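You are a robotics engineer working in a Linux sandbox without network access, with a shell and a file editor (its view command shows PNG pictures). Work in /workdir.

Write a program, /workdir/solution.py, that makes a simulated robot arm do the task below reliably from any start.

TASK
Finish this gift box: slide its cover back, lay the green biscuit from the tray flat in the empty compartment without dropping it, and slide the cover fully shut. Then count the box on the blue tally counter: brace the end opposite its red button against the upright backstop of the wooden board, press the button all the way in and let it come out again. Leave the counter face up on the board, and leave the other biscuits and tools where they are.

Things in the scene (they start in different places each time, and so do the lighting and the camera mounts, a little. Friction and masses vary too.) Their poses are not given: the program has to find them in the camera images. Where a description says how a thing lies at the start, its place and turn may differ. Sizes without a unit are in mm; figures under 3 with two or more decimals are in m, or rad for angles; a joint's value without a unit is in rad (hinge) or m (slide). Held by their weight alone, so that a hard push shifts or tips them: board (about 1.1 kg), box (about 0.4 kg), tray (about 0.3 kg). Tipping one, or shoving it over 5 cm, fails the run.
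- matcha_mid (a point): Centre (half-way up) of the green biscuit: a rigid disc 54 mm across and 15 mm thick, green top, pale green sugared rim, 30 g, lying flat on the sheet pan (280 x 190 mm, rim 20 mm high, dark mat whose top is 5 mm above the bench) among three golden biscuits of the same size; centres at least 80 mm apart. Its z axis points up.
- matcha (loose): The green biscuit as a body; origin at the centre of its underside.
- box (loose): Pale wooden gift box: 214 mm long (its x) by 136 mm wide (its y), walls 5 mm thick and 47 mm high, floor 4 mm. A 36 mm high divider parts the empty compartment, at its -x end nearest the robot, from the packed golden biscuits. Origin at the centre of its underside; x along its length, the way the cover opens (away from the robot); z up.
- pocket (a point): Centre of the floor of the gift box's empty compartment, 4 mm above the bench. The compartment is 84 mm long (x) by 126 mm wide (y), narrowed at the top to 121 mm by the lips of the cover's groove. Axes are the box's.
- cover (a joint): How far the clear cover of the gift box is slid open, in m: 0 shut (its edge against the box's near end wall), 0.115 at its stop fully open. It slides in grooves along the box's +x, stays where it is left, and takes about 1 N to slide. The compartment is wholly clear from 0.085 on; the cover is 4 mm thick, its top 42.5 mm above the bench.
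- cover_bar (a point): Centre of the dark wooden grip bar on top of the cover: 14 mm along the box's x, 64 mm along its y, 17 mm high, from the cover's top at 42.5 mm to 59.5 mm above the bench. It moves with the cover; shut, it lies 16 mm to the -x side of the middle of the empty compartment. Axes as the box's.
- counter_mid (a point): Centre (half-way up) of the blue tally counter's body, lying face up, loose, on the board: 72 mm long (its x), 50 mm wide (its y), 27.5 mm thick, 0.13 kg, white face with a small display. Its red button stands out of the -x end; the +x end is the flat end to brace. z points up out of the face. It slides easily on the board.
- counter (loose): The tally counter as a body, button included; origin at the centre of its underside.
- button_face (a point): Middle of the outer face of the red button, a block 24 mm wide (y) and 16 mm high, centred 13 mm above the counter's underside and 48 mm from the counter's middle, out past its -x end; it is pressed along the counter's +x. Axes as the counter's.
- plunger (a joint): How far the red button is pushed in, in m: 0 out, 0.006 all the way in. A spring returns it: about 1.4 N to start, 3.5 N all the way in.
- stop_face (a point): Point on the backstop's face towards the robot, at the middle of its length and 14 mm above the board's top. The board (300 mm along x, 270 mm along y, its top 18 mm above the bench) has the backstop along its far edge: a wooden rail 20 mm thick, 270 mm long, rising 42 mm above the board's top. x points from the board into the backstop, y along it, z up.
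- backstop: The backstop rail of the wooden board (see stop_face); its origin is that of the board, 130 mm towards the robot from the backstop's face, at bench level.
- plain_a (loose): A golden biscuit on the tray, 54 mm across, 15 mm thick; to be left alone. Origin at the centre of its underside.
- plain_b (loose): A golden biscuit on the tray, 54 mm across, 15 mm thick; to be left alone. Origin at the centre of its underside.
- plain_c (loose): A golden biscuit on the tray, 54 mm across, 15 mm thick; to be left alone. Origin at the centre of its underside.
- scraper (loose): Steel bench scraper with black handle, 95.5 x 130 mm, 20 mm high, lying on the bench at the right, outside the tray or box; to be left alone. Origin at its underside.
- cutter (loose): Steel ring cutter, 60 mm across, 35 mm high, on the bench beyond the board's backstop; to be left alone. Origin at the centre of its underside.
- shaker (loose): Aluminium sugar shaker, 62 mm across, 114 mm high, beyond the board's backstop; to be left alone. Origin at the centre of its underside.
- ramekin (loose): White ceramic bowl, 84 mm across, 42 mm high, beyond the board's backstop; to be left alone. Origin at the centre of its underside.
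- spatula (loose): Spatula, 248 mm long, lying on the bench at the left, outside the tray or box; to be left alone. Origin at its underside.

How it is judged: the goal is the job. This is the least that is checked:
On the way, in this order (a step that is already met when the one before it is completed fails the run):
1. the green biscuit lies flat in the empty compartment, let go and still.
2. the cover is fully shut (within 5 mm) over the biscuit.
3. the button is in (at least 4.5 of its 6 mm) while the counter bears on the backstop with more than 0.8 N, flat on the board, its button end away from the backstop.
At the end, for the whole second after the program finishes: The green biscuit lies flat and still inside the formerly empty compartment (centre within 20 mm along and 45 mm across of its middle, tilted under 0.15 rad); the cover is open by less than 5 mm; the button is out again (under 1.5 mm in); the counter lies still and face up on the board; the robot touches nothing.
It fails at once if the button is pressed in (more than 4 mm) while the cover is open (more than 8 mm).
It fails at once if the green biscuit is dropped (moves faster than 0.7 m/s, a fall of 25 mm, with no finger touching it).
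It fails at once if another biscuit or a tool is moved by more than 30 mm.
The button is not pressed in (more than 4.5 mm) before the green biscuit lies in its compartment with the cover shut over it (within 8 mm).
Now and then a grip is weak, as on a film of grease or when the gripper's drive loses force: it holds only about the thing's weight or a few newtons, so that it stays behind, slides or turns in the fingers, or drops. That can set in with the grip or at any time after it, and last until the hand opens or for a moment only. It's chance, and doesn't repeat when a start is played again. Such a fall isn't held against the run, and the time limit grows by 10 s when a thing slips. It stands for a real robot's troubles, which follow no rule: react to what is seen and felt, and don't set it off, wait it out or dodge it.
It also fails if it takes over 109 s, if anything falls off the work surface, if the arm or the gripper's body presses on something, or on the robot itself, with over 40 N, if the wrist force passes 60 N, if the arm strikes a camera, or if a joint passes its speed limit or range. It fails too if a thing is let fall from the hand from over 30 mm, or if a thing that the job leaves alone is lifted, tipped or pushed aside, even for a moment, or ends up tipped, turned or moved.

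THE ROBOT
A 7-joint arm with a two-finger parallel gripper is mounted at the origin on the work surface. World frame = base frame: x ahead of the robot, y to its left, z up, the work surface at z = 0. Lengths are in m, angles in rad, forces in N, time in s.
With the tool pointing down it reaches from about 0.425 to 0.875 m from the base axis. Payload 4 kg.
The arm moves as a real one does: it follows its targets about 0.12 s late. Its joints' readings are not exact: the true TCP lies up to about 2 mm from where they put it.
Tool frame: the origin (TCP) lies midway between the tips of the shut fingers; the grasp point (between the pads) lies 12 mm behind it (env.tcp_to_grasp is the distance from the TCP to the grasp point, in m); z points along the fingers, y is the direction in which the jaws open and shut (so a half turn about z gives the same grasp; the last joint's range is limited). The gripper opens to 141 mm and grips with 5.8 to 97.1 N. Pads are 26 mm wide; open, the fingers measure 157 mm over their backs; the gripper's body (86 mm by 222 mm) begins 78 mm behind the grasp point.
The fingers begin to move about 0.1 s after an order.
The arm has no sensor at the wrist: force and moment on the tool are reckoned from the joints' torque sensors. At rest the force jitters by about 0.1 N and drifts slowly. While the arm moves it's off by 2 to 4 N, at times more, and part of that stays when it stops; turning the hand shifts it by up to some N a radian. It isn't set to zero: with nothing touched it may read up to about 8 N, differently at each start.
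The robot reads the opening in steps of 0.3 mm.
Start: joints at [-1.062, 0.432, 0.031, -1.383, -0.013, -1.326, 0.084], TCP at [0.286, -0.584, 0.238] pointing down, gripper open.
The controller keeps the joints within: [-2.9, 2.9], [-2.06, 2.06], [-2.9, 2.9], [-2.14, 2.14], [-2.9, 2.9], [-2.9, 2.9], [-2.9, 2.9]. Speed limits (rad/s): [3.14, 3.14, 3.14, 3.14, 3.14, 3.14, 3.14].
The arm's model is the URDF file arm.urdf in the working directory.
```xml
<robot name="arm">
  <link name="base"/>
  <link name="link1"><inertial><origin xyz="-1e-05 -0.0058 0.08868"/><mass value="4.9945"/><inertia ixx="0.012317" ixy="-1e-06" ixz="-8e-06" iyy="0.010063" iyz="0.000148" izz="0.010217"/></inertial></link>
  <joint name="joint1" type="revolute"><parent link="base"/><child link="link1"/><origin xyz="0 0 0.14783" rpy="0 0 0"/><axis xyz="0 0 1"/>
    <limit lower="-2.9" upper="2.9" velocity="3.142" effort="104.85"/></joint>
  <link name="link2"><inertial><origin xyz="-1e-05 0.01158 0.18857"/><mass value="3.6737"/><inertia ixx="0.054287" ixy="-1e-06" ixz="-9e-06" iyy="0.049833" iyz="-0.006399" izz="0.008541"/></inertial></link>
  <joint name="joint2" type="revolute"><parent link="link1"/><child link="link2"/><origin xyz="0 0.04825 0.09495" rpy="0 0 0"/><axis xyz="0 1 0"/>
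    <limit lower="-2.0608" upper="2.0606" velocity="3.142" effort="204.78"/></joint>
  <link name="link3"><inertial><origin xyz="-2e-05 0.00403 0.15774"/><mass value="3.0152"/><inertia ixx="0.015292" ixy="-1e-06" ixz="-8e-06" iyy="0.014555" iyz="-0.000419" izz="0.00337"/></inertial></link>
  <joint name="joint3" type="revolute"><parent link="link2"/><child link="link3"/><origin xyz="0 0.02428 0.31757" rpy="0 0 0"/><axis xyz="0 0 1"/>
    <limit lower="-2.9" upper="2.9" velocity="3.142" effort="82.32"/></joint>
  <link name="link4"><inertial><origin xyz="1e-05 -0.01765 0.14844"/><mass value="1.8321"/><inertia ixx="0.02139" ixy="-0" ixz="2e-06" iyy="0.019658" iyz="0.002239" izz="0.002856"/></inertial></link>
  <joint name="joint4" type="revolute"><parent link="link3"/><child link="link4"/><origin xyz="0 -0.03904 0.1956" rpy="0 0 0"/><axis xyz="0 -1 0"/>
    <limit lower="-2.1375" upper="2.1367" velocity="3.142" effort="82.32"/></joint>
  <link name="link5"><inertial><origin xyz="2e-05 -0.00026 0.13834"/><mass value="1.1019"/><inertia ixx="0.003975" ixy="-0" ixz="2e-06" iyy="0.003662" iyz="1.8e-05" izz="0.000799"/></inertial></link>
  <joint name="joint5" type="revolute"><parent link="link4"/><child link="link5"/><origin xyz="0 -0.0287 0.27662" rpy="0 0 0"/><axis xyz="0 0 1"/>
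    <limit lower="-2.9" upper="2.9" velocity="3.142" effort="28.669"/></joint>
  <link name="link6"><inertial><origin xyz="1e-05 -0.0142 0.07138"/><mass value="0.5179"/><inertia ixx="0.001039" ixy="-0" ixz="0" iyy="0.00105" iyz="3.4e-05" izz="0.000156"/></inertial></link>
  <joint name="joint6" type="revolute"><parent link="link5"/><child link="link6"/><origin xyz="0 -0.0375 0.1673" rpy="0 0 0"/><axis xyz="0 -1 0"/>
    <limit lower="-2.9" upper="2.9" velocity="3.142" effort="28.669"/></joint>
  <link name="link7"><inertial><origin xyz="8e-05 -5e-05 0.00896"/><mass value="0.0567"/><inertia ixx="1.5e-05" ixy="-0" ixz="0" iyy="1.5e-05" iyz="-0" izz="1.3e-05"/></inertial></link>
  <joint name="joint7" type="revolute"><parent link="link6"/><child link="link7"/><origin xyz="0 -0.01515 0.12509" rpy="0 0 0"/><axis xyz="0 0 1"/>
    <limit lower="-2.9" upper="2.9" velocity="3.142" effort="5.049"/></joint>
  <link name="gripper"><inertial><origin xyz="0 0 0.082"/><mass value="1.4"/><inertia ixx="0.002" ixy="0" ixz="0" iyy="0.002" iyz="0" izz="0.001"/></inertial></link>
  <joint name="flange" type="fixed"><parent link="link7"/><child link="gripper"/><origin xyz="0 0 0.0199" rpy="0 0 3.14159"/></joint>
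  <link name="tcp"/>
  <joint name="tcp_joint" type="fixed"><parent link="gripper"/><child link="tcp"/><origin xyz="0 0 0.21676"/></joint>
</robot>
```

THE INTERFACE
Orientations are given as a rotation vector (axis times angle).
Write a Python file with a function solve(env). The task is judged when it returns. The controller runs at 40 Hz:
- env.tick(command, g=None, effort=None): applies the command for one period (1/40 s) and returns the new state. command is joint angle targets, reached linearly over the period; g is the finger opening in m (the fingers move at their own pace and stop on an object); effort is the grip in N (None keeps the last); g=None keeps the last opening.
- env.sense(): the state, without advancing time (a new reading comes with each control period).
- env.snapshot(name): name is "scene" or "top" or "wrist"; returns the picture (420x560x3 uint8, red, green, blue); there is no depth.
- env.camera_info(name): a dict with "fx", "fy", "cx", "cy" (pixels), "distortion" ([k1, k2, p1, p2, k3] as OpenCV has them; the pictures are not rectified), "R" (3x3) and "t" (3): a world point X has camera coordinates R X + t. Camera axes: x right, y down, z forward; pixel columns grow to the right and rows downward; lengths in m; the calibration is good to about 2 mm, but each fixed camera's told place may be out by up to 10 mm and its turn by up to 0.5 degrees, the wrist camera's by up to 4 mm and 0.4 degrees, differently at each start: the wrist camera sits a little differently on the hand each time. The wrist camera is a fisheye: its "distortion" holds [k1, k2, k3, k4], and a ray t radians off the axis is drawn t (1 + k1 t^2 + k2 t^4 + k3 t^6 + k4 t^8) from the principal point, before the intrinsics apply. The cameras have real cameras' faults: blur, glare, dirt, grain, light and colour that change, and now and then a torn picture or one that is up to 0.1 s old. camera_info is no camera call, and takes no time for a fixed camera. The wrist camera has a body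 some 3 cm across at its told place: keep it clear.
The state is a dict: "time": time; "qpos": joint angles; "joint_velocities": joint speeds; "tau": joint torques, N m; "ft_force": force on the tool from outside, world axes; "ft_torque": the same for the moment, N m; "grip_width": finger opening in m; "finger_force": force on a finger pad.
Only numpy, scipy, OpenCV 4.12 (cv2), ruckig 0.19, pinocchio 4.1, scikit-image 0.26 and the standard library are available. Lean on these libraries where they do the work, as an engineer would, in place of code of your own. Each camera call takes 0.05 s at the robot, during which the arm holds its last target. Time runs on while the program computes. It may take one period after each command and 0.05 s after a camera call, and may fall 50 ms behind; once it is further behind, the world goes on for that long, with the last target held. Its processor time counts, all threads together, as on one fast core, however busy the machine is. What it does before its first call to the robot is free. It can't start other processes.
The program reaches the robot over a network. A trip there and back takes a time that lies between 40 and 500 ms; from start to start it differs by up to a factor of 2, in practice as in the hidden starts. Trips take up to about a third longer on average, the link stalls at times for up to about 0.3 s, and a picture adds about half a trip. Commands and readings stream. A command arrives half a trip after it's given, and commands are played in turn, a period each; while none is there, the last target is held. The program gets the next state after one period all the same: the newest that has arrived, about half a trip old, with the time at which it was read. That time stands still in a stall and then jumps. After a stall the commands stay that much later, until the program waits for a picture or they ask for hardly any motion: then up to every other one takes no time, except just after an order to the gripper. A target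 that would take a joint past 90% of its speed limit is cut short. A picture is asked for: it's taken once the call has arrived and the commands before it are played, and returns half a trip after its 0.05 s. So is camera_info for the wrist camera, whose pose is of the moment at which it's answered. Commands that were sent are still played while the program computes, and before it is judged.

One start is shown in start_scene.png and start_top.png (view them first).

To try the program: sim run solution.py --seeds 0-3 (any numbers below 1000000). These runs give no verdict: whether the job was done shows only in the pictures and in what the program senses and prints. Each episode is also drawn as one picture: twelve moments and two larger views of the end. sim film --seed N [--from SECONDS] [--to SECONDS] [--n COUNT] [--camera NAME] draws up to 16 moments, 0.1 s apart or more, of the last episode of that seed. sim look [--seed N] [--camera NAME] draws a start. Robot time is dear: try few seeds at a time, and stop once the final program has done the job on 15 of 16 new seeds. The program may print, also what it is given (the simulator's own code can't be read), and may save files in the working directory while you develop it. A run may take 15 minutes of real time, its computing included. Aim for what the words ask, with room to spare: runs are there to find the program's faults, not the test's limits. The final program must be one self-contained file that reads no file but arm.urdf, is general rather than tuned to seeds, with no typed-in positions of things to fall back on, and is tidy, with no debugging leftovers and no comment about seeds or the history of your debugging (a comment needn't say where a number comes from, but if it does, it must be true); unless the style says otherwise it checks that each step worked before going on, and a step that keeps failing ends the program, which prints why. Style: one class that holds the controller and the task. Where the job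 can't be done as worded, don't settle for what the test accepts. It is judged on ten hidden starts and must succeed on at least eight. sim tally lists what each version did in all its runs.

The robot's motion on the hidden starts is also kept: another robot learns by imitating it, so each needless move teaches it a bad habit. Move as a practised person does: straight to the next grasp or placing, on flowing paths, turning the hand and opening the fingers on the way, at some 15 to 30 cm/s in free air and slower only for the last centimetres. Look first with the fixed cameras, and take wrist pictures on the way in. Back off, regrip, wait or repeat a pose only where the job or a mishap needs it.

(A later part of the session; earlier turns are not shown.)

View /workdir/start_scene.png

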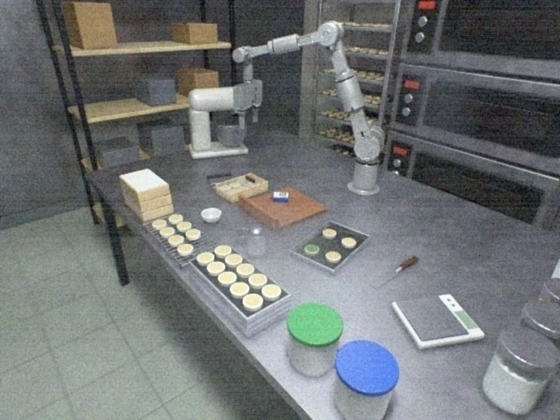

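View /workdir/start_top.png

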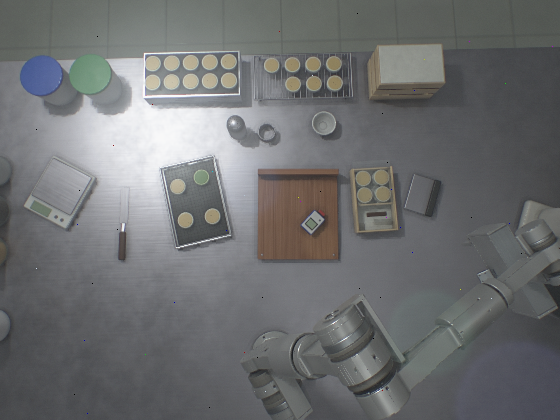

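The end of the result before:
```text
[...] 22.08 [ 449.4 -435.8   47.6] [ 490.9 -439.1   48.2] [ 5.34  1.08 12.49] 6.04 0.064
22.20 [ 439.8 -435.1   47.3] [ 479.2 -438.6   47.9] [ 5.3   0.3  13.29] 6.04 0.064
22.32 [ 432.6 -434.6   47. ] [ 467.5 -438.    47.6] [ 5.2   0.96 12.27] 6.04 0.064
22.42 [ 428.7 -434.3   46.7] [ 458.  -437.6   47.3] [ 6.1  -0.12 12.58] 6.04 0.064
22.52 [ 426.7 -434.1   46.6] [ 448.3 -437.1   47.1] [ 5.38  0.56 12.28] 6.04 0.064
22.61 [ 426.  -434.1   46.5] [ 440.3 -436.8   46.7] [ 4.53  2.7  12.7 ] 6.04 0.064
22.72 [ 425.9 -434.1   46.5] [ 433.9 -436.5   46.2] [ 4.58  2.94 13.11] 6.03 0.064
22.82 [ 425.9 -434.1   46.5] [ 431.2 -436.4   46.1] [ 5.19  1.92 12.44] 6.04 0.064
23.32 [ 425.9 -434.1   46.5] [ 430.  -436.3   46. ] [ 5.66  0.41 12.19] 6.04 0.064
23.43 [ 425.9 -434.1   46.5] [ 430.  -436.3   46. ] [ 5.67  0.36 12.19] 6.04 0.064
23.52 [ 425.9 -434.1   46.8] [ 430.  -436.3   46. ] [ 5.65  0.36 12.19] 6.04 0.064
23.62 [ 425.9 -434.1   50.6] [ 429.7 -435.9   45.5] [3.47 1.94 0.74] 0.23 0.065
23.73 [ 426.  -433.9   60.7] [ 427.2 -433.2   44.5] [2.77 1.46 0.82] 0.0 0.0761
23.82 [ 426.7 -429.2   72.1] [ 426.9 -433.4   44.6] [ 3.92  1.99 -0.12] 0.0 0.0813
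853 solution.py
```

```bash
cd /workdir && cp solution.py v2.py && sim run solution.py --seeds 6001-6008
```

```text
seed 6001: ran (39.43 s, 0.8 s of it while the program computed)
  peaks (forces smoothed over 0.04 s; joint_speed as a share of its limit): {'wrist_N': 12.24, 'joint_speed': 0.58}
  printed:
    cover opened to 106 mm
    biscuit laid (0, 1) mm from the compartment's middle
    cover shut, seen at -2.0 mm
    button pressed 6.2 mm and out again
seed 6002: ran (36.9 s, 0.81 s of it while the program computed)
  peaks (forces smoothed over 0.04 s; joint_speed as a share of its limit): {'wrist_N': 10.94, 'joint_speed': 0.59}
  printed:
    cover opened to 100 mm
    biscuit laid (1, 2) mm from the compartment's middle
    cover shut, seen at -0.7 mm
    button pressed 6.2 mm and out again
seed 6003: ran (39.68 s, 0.78 s of it while the program computed)
  peaks (forces smoothed over 0.04 s; joint_speed as a share of its limit): {'wrist_N': 14.0, 'joint_speed': 0.58}
  printed:
    cover opened to 104 mm
    the green biscuit slipped; looking for it
    biscuit laid (1, 3) mm from the compartment's middle
    cover shut, seen at -1.2 mm
    button pressed 6.2 mm and out again
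seed 6004: ran (35.46 s, 0.8 s of it while the program computed)
  peaks (forces smoothed over 0.04 s; joint_speed as a share of its limit): {'wrist_N': 13.09, 'joint_speed': 0.58}
  printed:
    cover opened to 98 mm
    biscuit laid (1, 3) mm from the compartment's middle
    cover shut, seen at -3.0 mm
    button pressed 6.2 mm and out again
seed 6005: ran (36.24 s, 0.79 s of it while the program computed)
  peaks (forces smoothed over 0.04 s; joint_speed as a share of its limit): {'wrist_N': 13.46, 'joint_speed': 0.58}
  printed:
    cover opened to 103 mm
    biscuit laid (-2, 1) mm from the compartment's middle
    cover shut, seen at -1.2 mm
    button pressed 6.2 mm and out again
seed 6006: ran (38.28 s, 0.78 s of it while the program computed)
  peaks (forces smoothed over 0.04 s; joint_speed as a share of its limit): {'wrist_N': 13.02, 'joint_speed': 0.58}
  printed:
    cover opened to 100 mm
    biscuit laid (2, 0) mm from the compartment's middle
    cover shut, seen at -1.4 mm
    button pressed 6.0 mm and out again
seed 6007: ran (34.71 s, 0.81 s of it while the program computed)
  peaks (forces smoothed over 0.04 s; joint_speed as a share of its limit): {'wrist_N': 13.39, 'joint_speed': 0.58}
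  printed:
    cover opened to 98 mm
    biscuit laid (6, 2) mm from the compartment's middle
    cover shut, seen at -1.9 mm
    button pressed 6.2 mm and out again
seed 6008: ran (37.73 s, 0.79 s of it while the program computed)
  peaks (forces smoothed over 0.04 s; joint_speed as a share of its limit): {'wrist_N': 12.86, 'joint_speed': 0.6}
  printed:
    cover opened to 101 mm
    biscuit laid (-2, 1) mm from the compartment's middle
    cover shut, seen at -1.5 mm
    button pressed 6.2 mm and out again
seed 6001 drawn, picture: /workdir/pics/film_49_6001.png
seed 6002 drawn, picture: /workdir/pics/film_49_6002.png
seed 6003 drawn, picture: /workdir/pics/film_49_6003.png
seed 6004 drawn, picture: /workdir/pics/film_49_6004.png
seed 6005 drawn, picture: /workdir/pics/film_49_6005.png
seed 6006 drawn, picture: /workdir/pics/film_49_6006.png
seed 6007 drawn, picture: /workdir/pics/film_49_6007.png
seed 6008 drawn, picture: /workdir/pics/film_49_6008.png
8 run
```

```bash
cd /workdir && sim run solution.py --seeds 6009-6016; sim tally | tail -40
```

```text
seed 6009: ran (36.58 s, 0.78 s of it while the program computed)
  peaks (forces smoothed over 0.04 s; joint_speed as a share of its limit): {'wrist_N': 12.64, 'joint_speed': 0.58}
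  printed:
    cover opened to 102 mm
    biscuit laid (0, 1) mm from the compartment's middle
    cover shut, seen at -1.0 mm
    button pressed 6.2 mm and out again
seed 6010: ran (37.73 s, 0.77 s of it while the program computed)
  peaks (forces smoothed over 0.04 s; joint_speed as a share of its limit): {'wrist_N': 12.02, 'joint_speed': 0.57}
  printed:
    cover opened to 103 mm
    biscuit laid (-4, 1) mm from the compartment's middle
    cover shut, seen at -1.6 mm
    button pressed 6.2 mm and out again
seed 6011: ran (36.42 s, 0.78 s of it while the program computed)
  peaks (forces smoothed over 0.04 s; joint_speed as a share of its limit): {'wrist_N': 11.5, 'joint_speed': 0.58}
  printed:
    cover opened to 100 mm
    biscuit laid (-1, 1) mm from the compartment's middle
    cover shut, seen at -0.1 mm
    button pressed 6.2 mm and out again
seed 6012: ran (36.23 s, 0.82 s of it while the program computed)
  peaks (forces smoothed over 0.04 s; joint_speed as a share of its limit): {'wrist_N': 12.04, 'joint_speed': 0.58}
  printed:
    cover opened to 102 mm
    biscuit laid (3, 4) mm from the compartment's middle
    cover shut, seen at -1.9 mm
    button pressed 6.2 mm and out again
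seed 6013: ran (35.93 s, 0.79 s of it while the program computed)
  peaks (forces smoothed over 0.04 s; joint_speed as a share of its limit): {'wrist_N': 13.19, 'joint_speed': 0.58}
  printed:
    cover opened to 98 mm
    biscuit laid (-1, 1) mm from the compartment's middle
    cover shut, seen at -1.6 mm
    button pressed 6.2 mm and out again
seed 6014: ran (37.41 s, 0.79 s of it while the program computed)
  peaks (forces smoothed over 0.04 s; joint_speed as a share of its limit): {'wrist_N': 13.26, 'joint_speed': 0.58}
  printed:
    cover opened to 101 mm
    biscuit laid (1, 1) mm from the compartment's middle
    cover shut, seen at -2.8 mm
    button pressed 6.2 mm and out again
seed 6015: ran (35.51 s, 0.78 s of it while the program computed)
  peaks (forces smoothed over 0.04 s; joint_speed as a share of its limit): {'wrist_N': 11.98, 'joint_speed': 0.74}
  printed:
    cover opened to 101 mm
    biscuit laid (0, 2) mm from the compartment's middle
    cover shut, seen at 0.3 mm
    button pressed 6.2 mm and out again
seed 6016: ran (37.98 s, 0.79 s of it while the program computed)
  peaks (forces smoothed over 0.04 s; joint_speed as a share of its limit): {'wrist_N': 12.51, 'joint_speed': 0.58}
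  printed:
    cover opened to 98 mm
    biscuit laid (-1, 2) mm from the compartment's middle
    cover shut, seen at -1.3 mm
    button pressed 6.2 mm and out again
seed 6009 drawn, picture: /workdir/pics/film_57_6009.png
seed 6010 drawn, picture: /workdir/pics/film_57_6010.png
seed 6011 drawn, picture: /workdir/pics/film_57_6011.png
seed 6012 drawn, picture: /workdir/pics/film_57_6012.png
seed 6013 drawn, picture: /workdir/pics/film_57_6013.png
seed 6014 drawn, picture: /workdir/pics/film_57_6014.png
seed 6015 drawn, picture: /workdir/pics/film_57_6015.png
seed 6016 drawn, picture: /workdir/pics/film_57_6016.png
8 run
version 1, probe0.py: 2 runs, on seeds 0-1; peak wrist force 0 N, highest fall 0 mm, largest shift of a thing to be left alone 0 mm
version 2, probe1.py: 4 runs, on seeds 0-3; peak wrist force 5 N, highest fall 0 mm, largest shift of a thing to be left alone 0 mm
version 3, dev.py: 3 runs, on seeds 0-2; peak wrist force 6 N, highest fall 0 mm, largest shift of a thing to be left alone 0 mm
version 4, dev.py: 2 runs, on seeds 0-1; peak wrist force 12 N, highest fall 0 mm, largest shift of a thing to be left alone 0 mm
version 5, dev.py: 3 runs, on seeds 0-2; peak wrist force 13 N, highest fall 0 mm, largest shift of a thing to be left alone 0 mm
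version 6, dev.py: 6 runs, on seeds 6,9,11,38,45,47; peak wrist force 14 N, highest fall 0 mm, largest shift of a thing to be left alone 0 mm
version 7, dev.py: 3 runs, on seeds 1,38,45; peak wrist force 18 N, highest fall 35 mm, largest shift of a thing to be left alone 0 mm
version 8, dev.py: 2 runs, on seeds 56,95; peak wrist force 17 N, highest fall 0 mm, largest shift of a thing to be left alone 0 mm
version 9, solution.py: 8 runs, on seeds 5001-5008; peak wrist force 14 N, highest fall 0 mm, largest shift of a thing to be left alone 0 mm
version 10, dev.py: 4 runs, on seeds 5003,5005,5007-5008; peak wrist force 12 N, highest fall 0 mm, largest shift of a thing to be left alone 0 mm
version 11, dev.py: 4 runs, on seeds 5003,5005,5007-5008; peak wrist force 21 N, highest fall 0 mm, largest shift of a thing to be left alone 0 mm
version 12, solution.py as it stands: 16 runs, on seeds 6001-6016; peak wrist force 14 N, highest fall 0 mm, largest shift of a thing to be left alone 0 mm
```

```bash
cd /workdir && python3 - <<'EOF'
import cv2,numpy as np,glob
T=[]
for s in range(6001,6017):
    im=cv2.imread(glob.glob(f'pics/film_*_{s}.png')[0])
    w=cv2.resize(im[825:945,215:385],(283,200),interpolation=cv2.INTER_CUBIC)
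    b=cv2.resize(im[850:1000,950:1080],(260,300),interpolation=cv2.INTER_CUBIC)
    t=np.zeros((500,283,3),np.uint8); t[:200]=w; t[200:,:260]=b
    cv2.putText(t,str(s),(3,18),0,.6,(0,255,255),2); T.append(t)
for k in (0,1): cv2.imwrite(f'end{k}.png',np.vstack([np.hstack(T[8*k+i:8*k+i+4]) for i in (0,4)]))
EOF
sim film --seed 6003 --from 11 --to 20 --n 12 --camera wrist
```

View /workdir/end0.png

View /workdir/end1.png

```text
picture: /workdir/pics/part_1_6003.png
```

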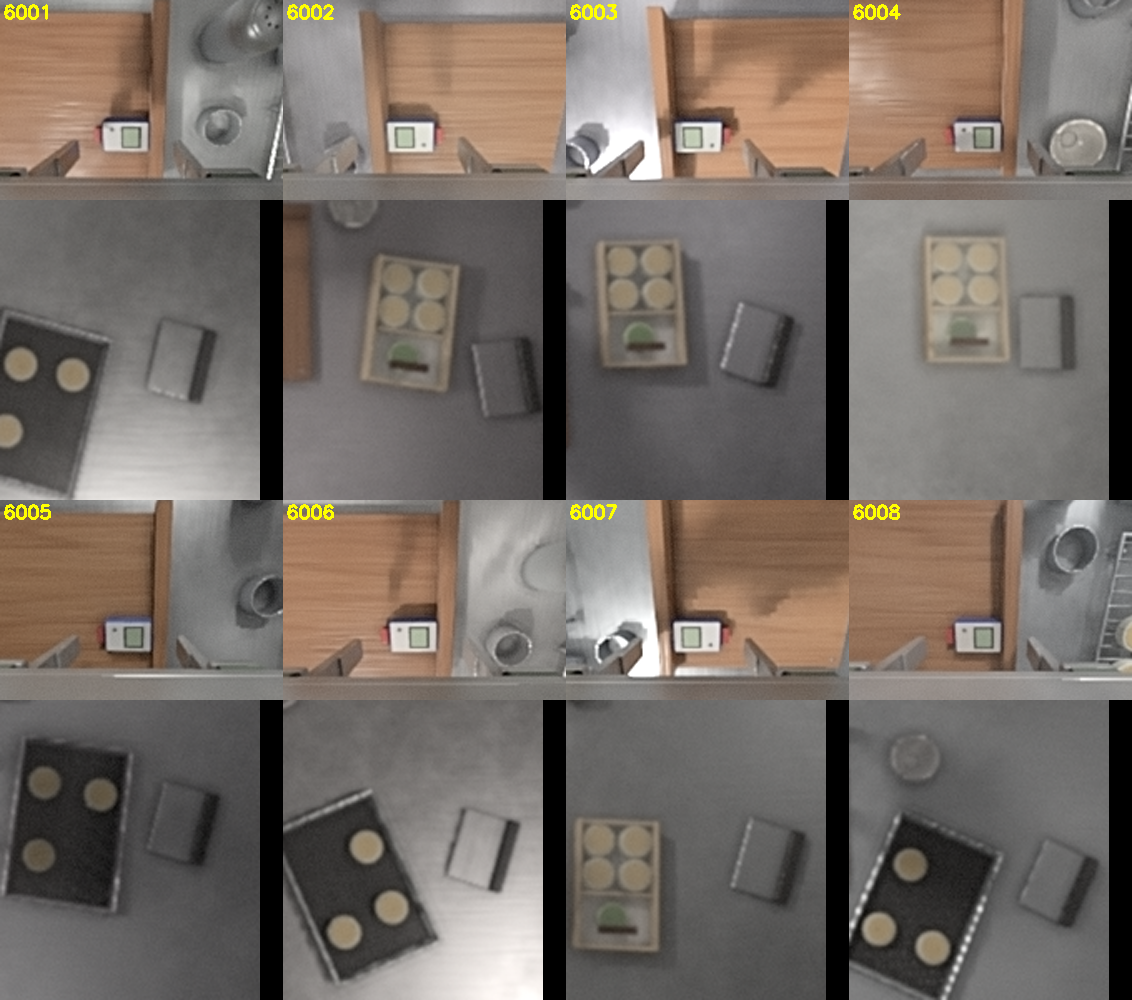

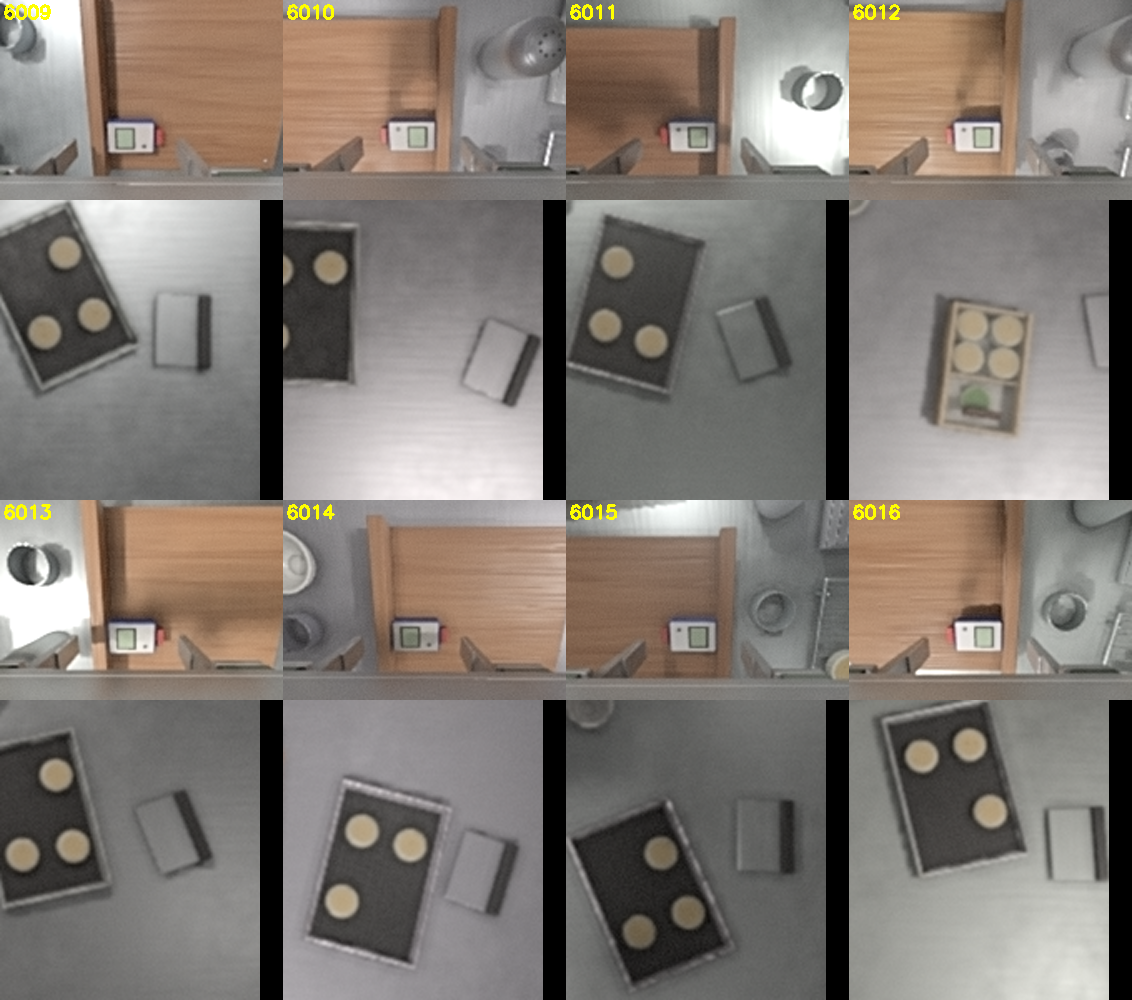

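```bash
cd /workdir && python3 - <<'EOF'
import cv2,numpy as np,glob
T=[]
for s in [6001,6005,6006,6008,6009,6010,6011,6013,6014,6015,6016]:
    im=cv2.imread(glob.glob(f'pics/film_*_{s}.png')[0])
    t=cv2.resize(im[850:1000,700:850],(300,300),interpolation=cv2.INTER_CUBIC)
    cv2.putText(t,str(s),(3,18),0,.6,(0,255,255),2); T.append(t)
T.append(T[0]*0)
cv2.imwrite('end0.png',np.vstack([np.hstack(T[i:i+4]) for i in (0,4,8)]))
EOF
```

View /workdir/end0.png

View /workdir/pics/part_1_6003.png

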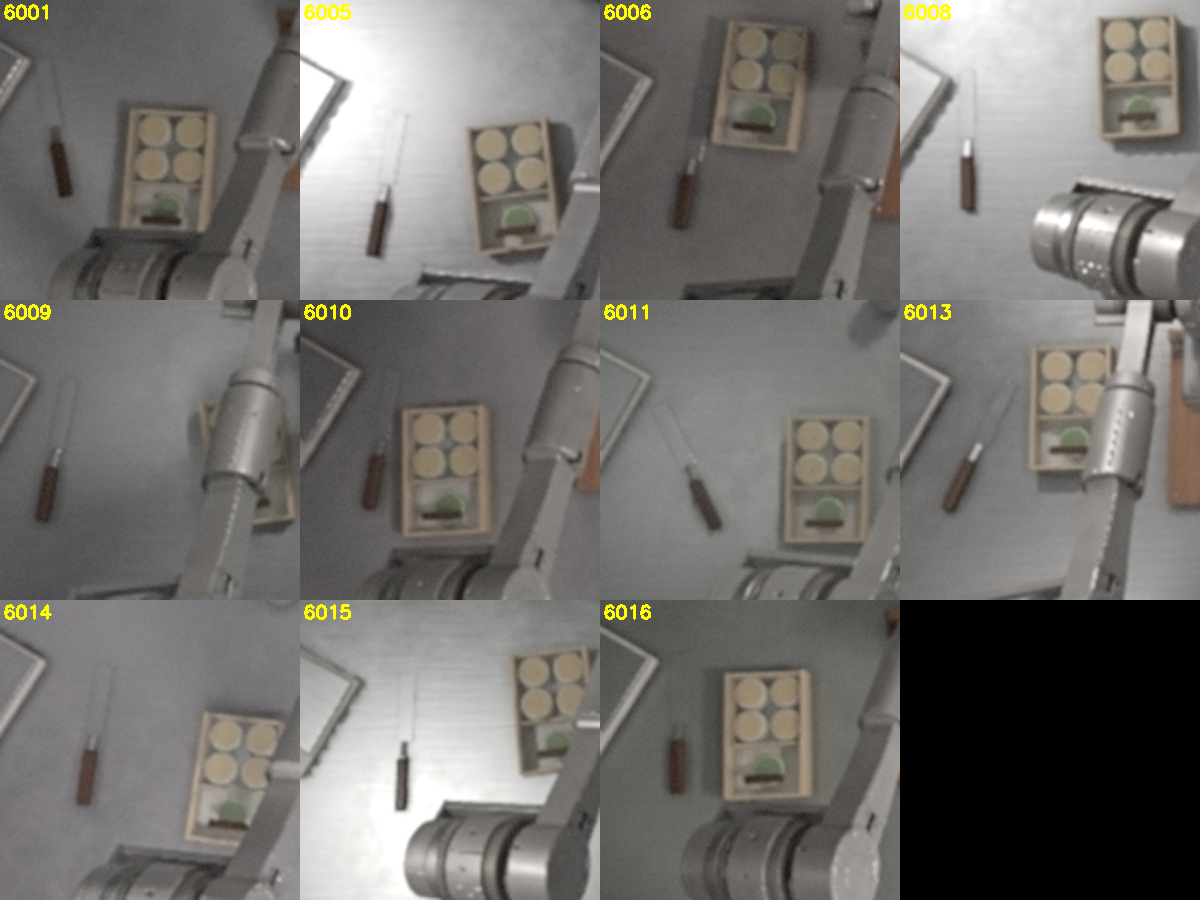

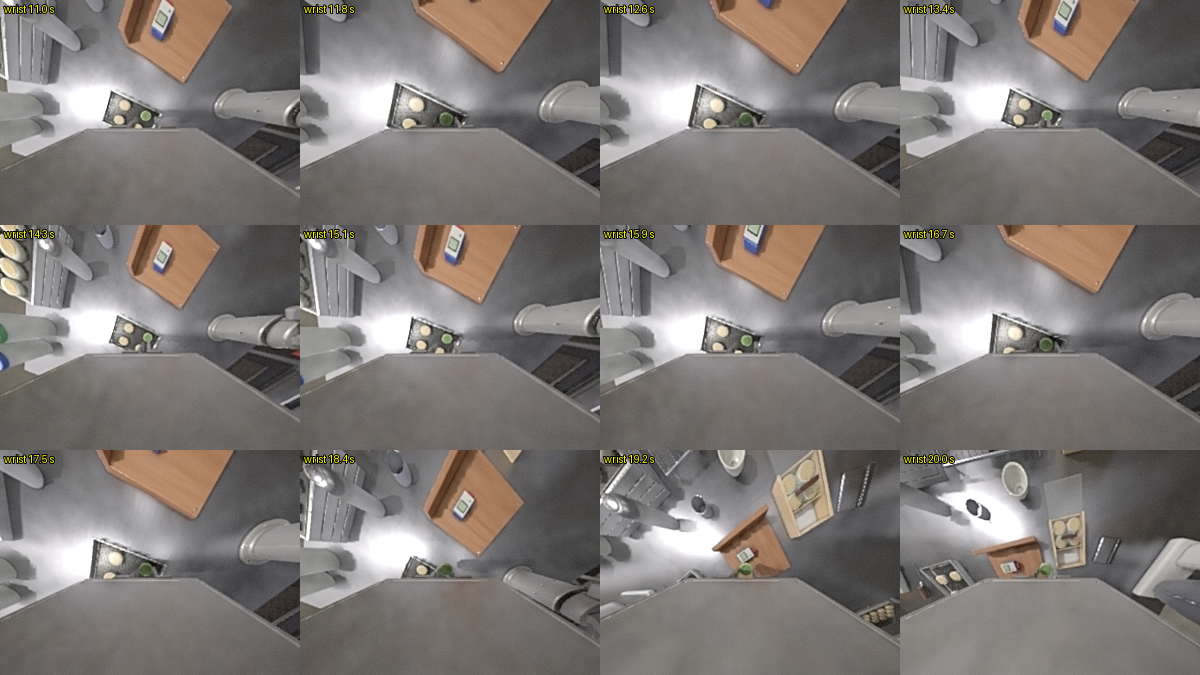

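```bash
cd /workdir && sim film --seed 6009 --from 22 --to 25 --n 4 --camera wrist; cmp solution.py v2.py && echo same
```

```text
picture: /workdir/pics/part_2_6009.png
same
```

View /workdir/pics/part_2_6009.png

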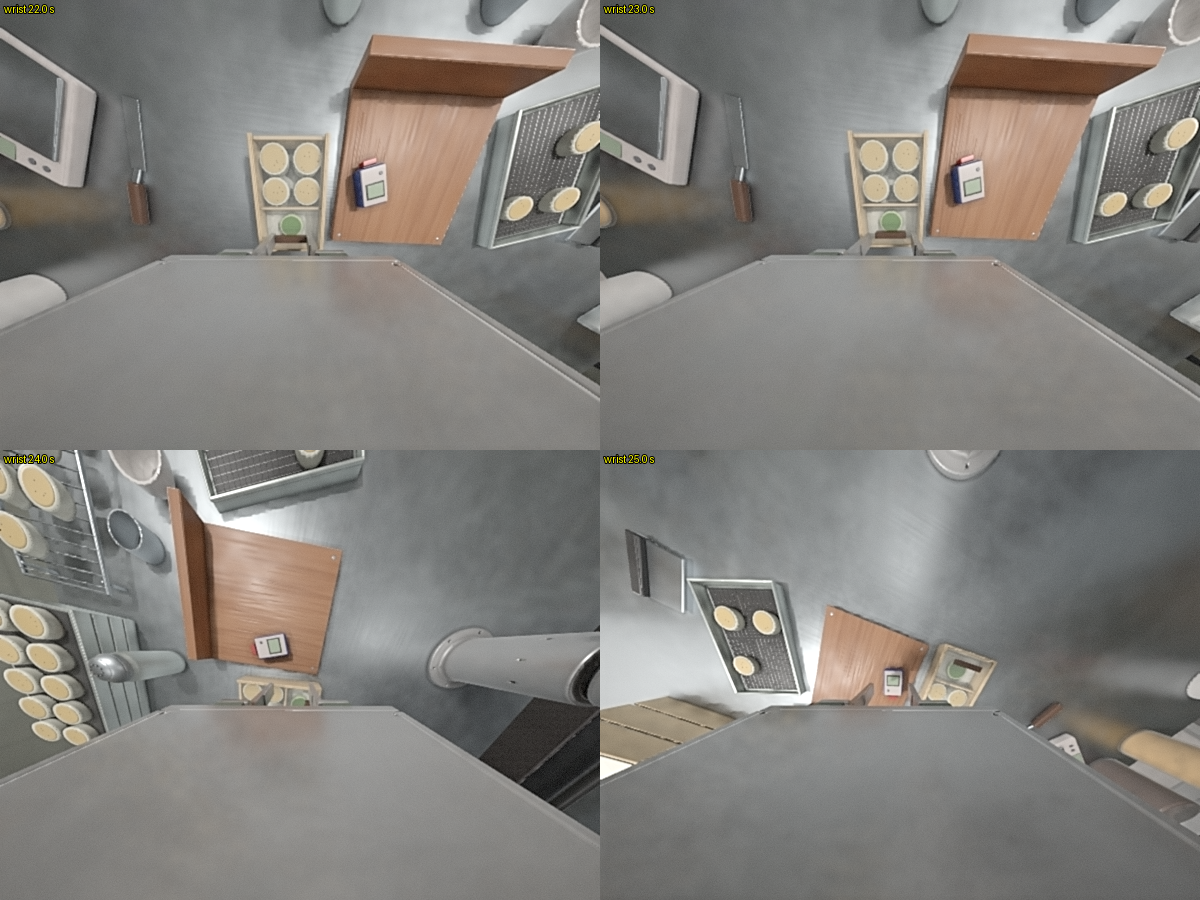

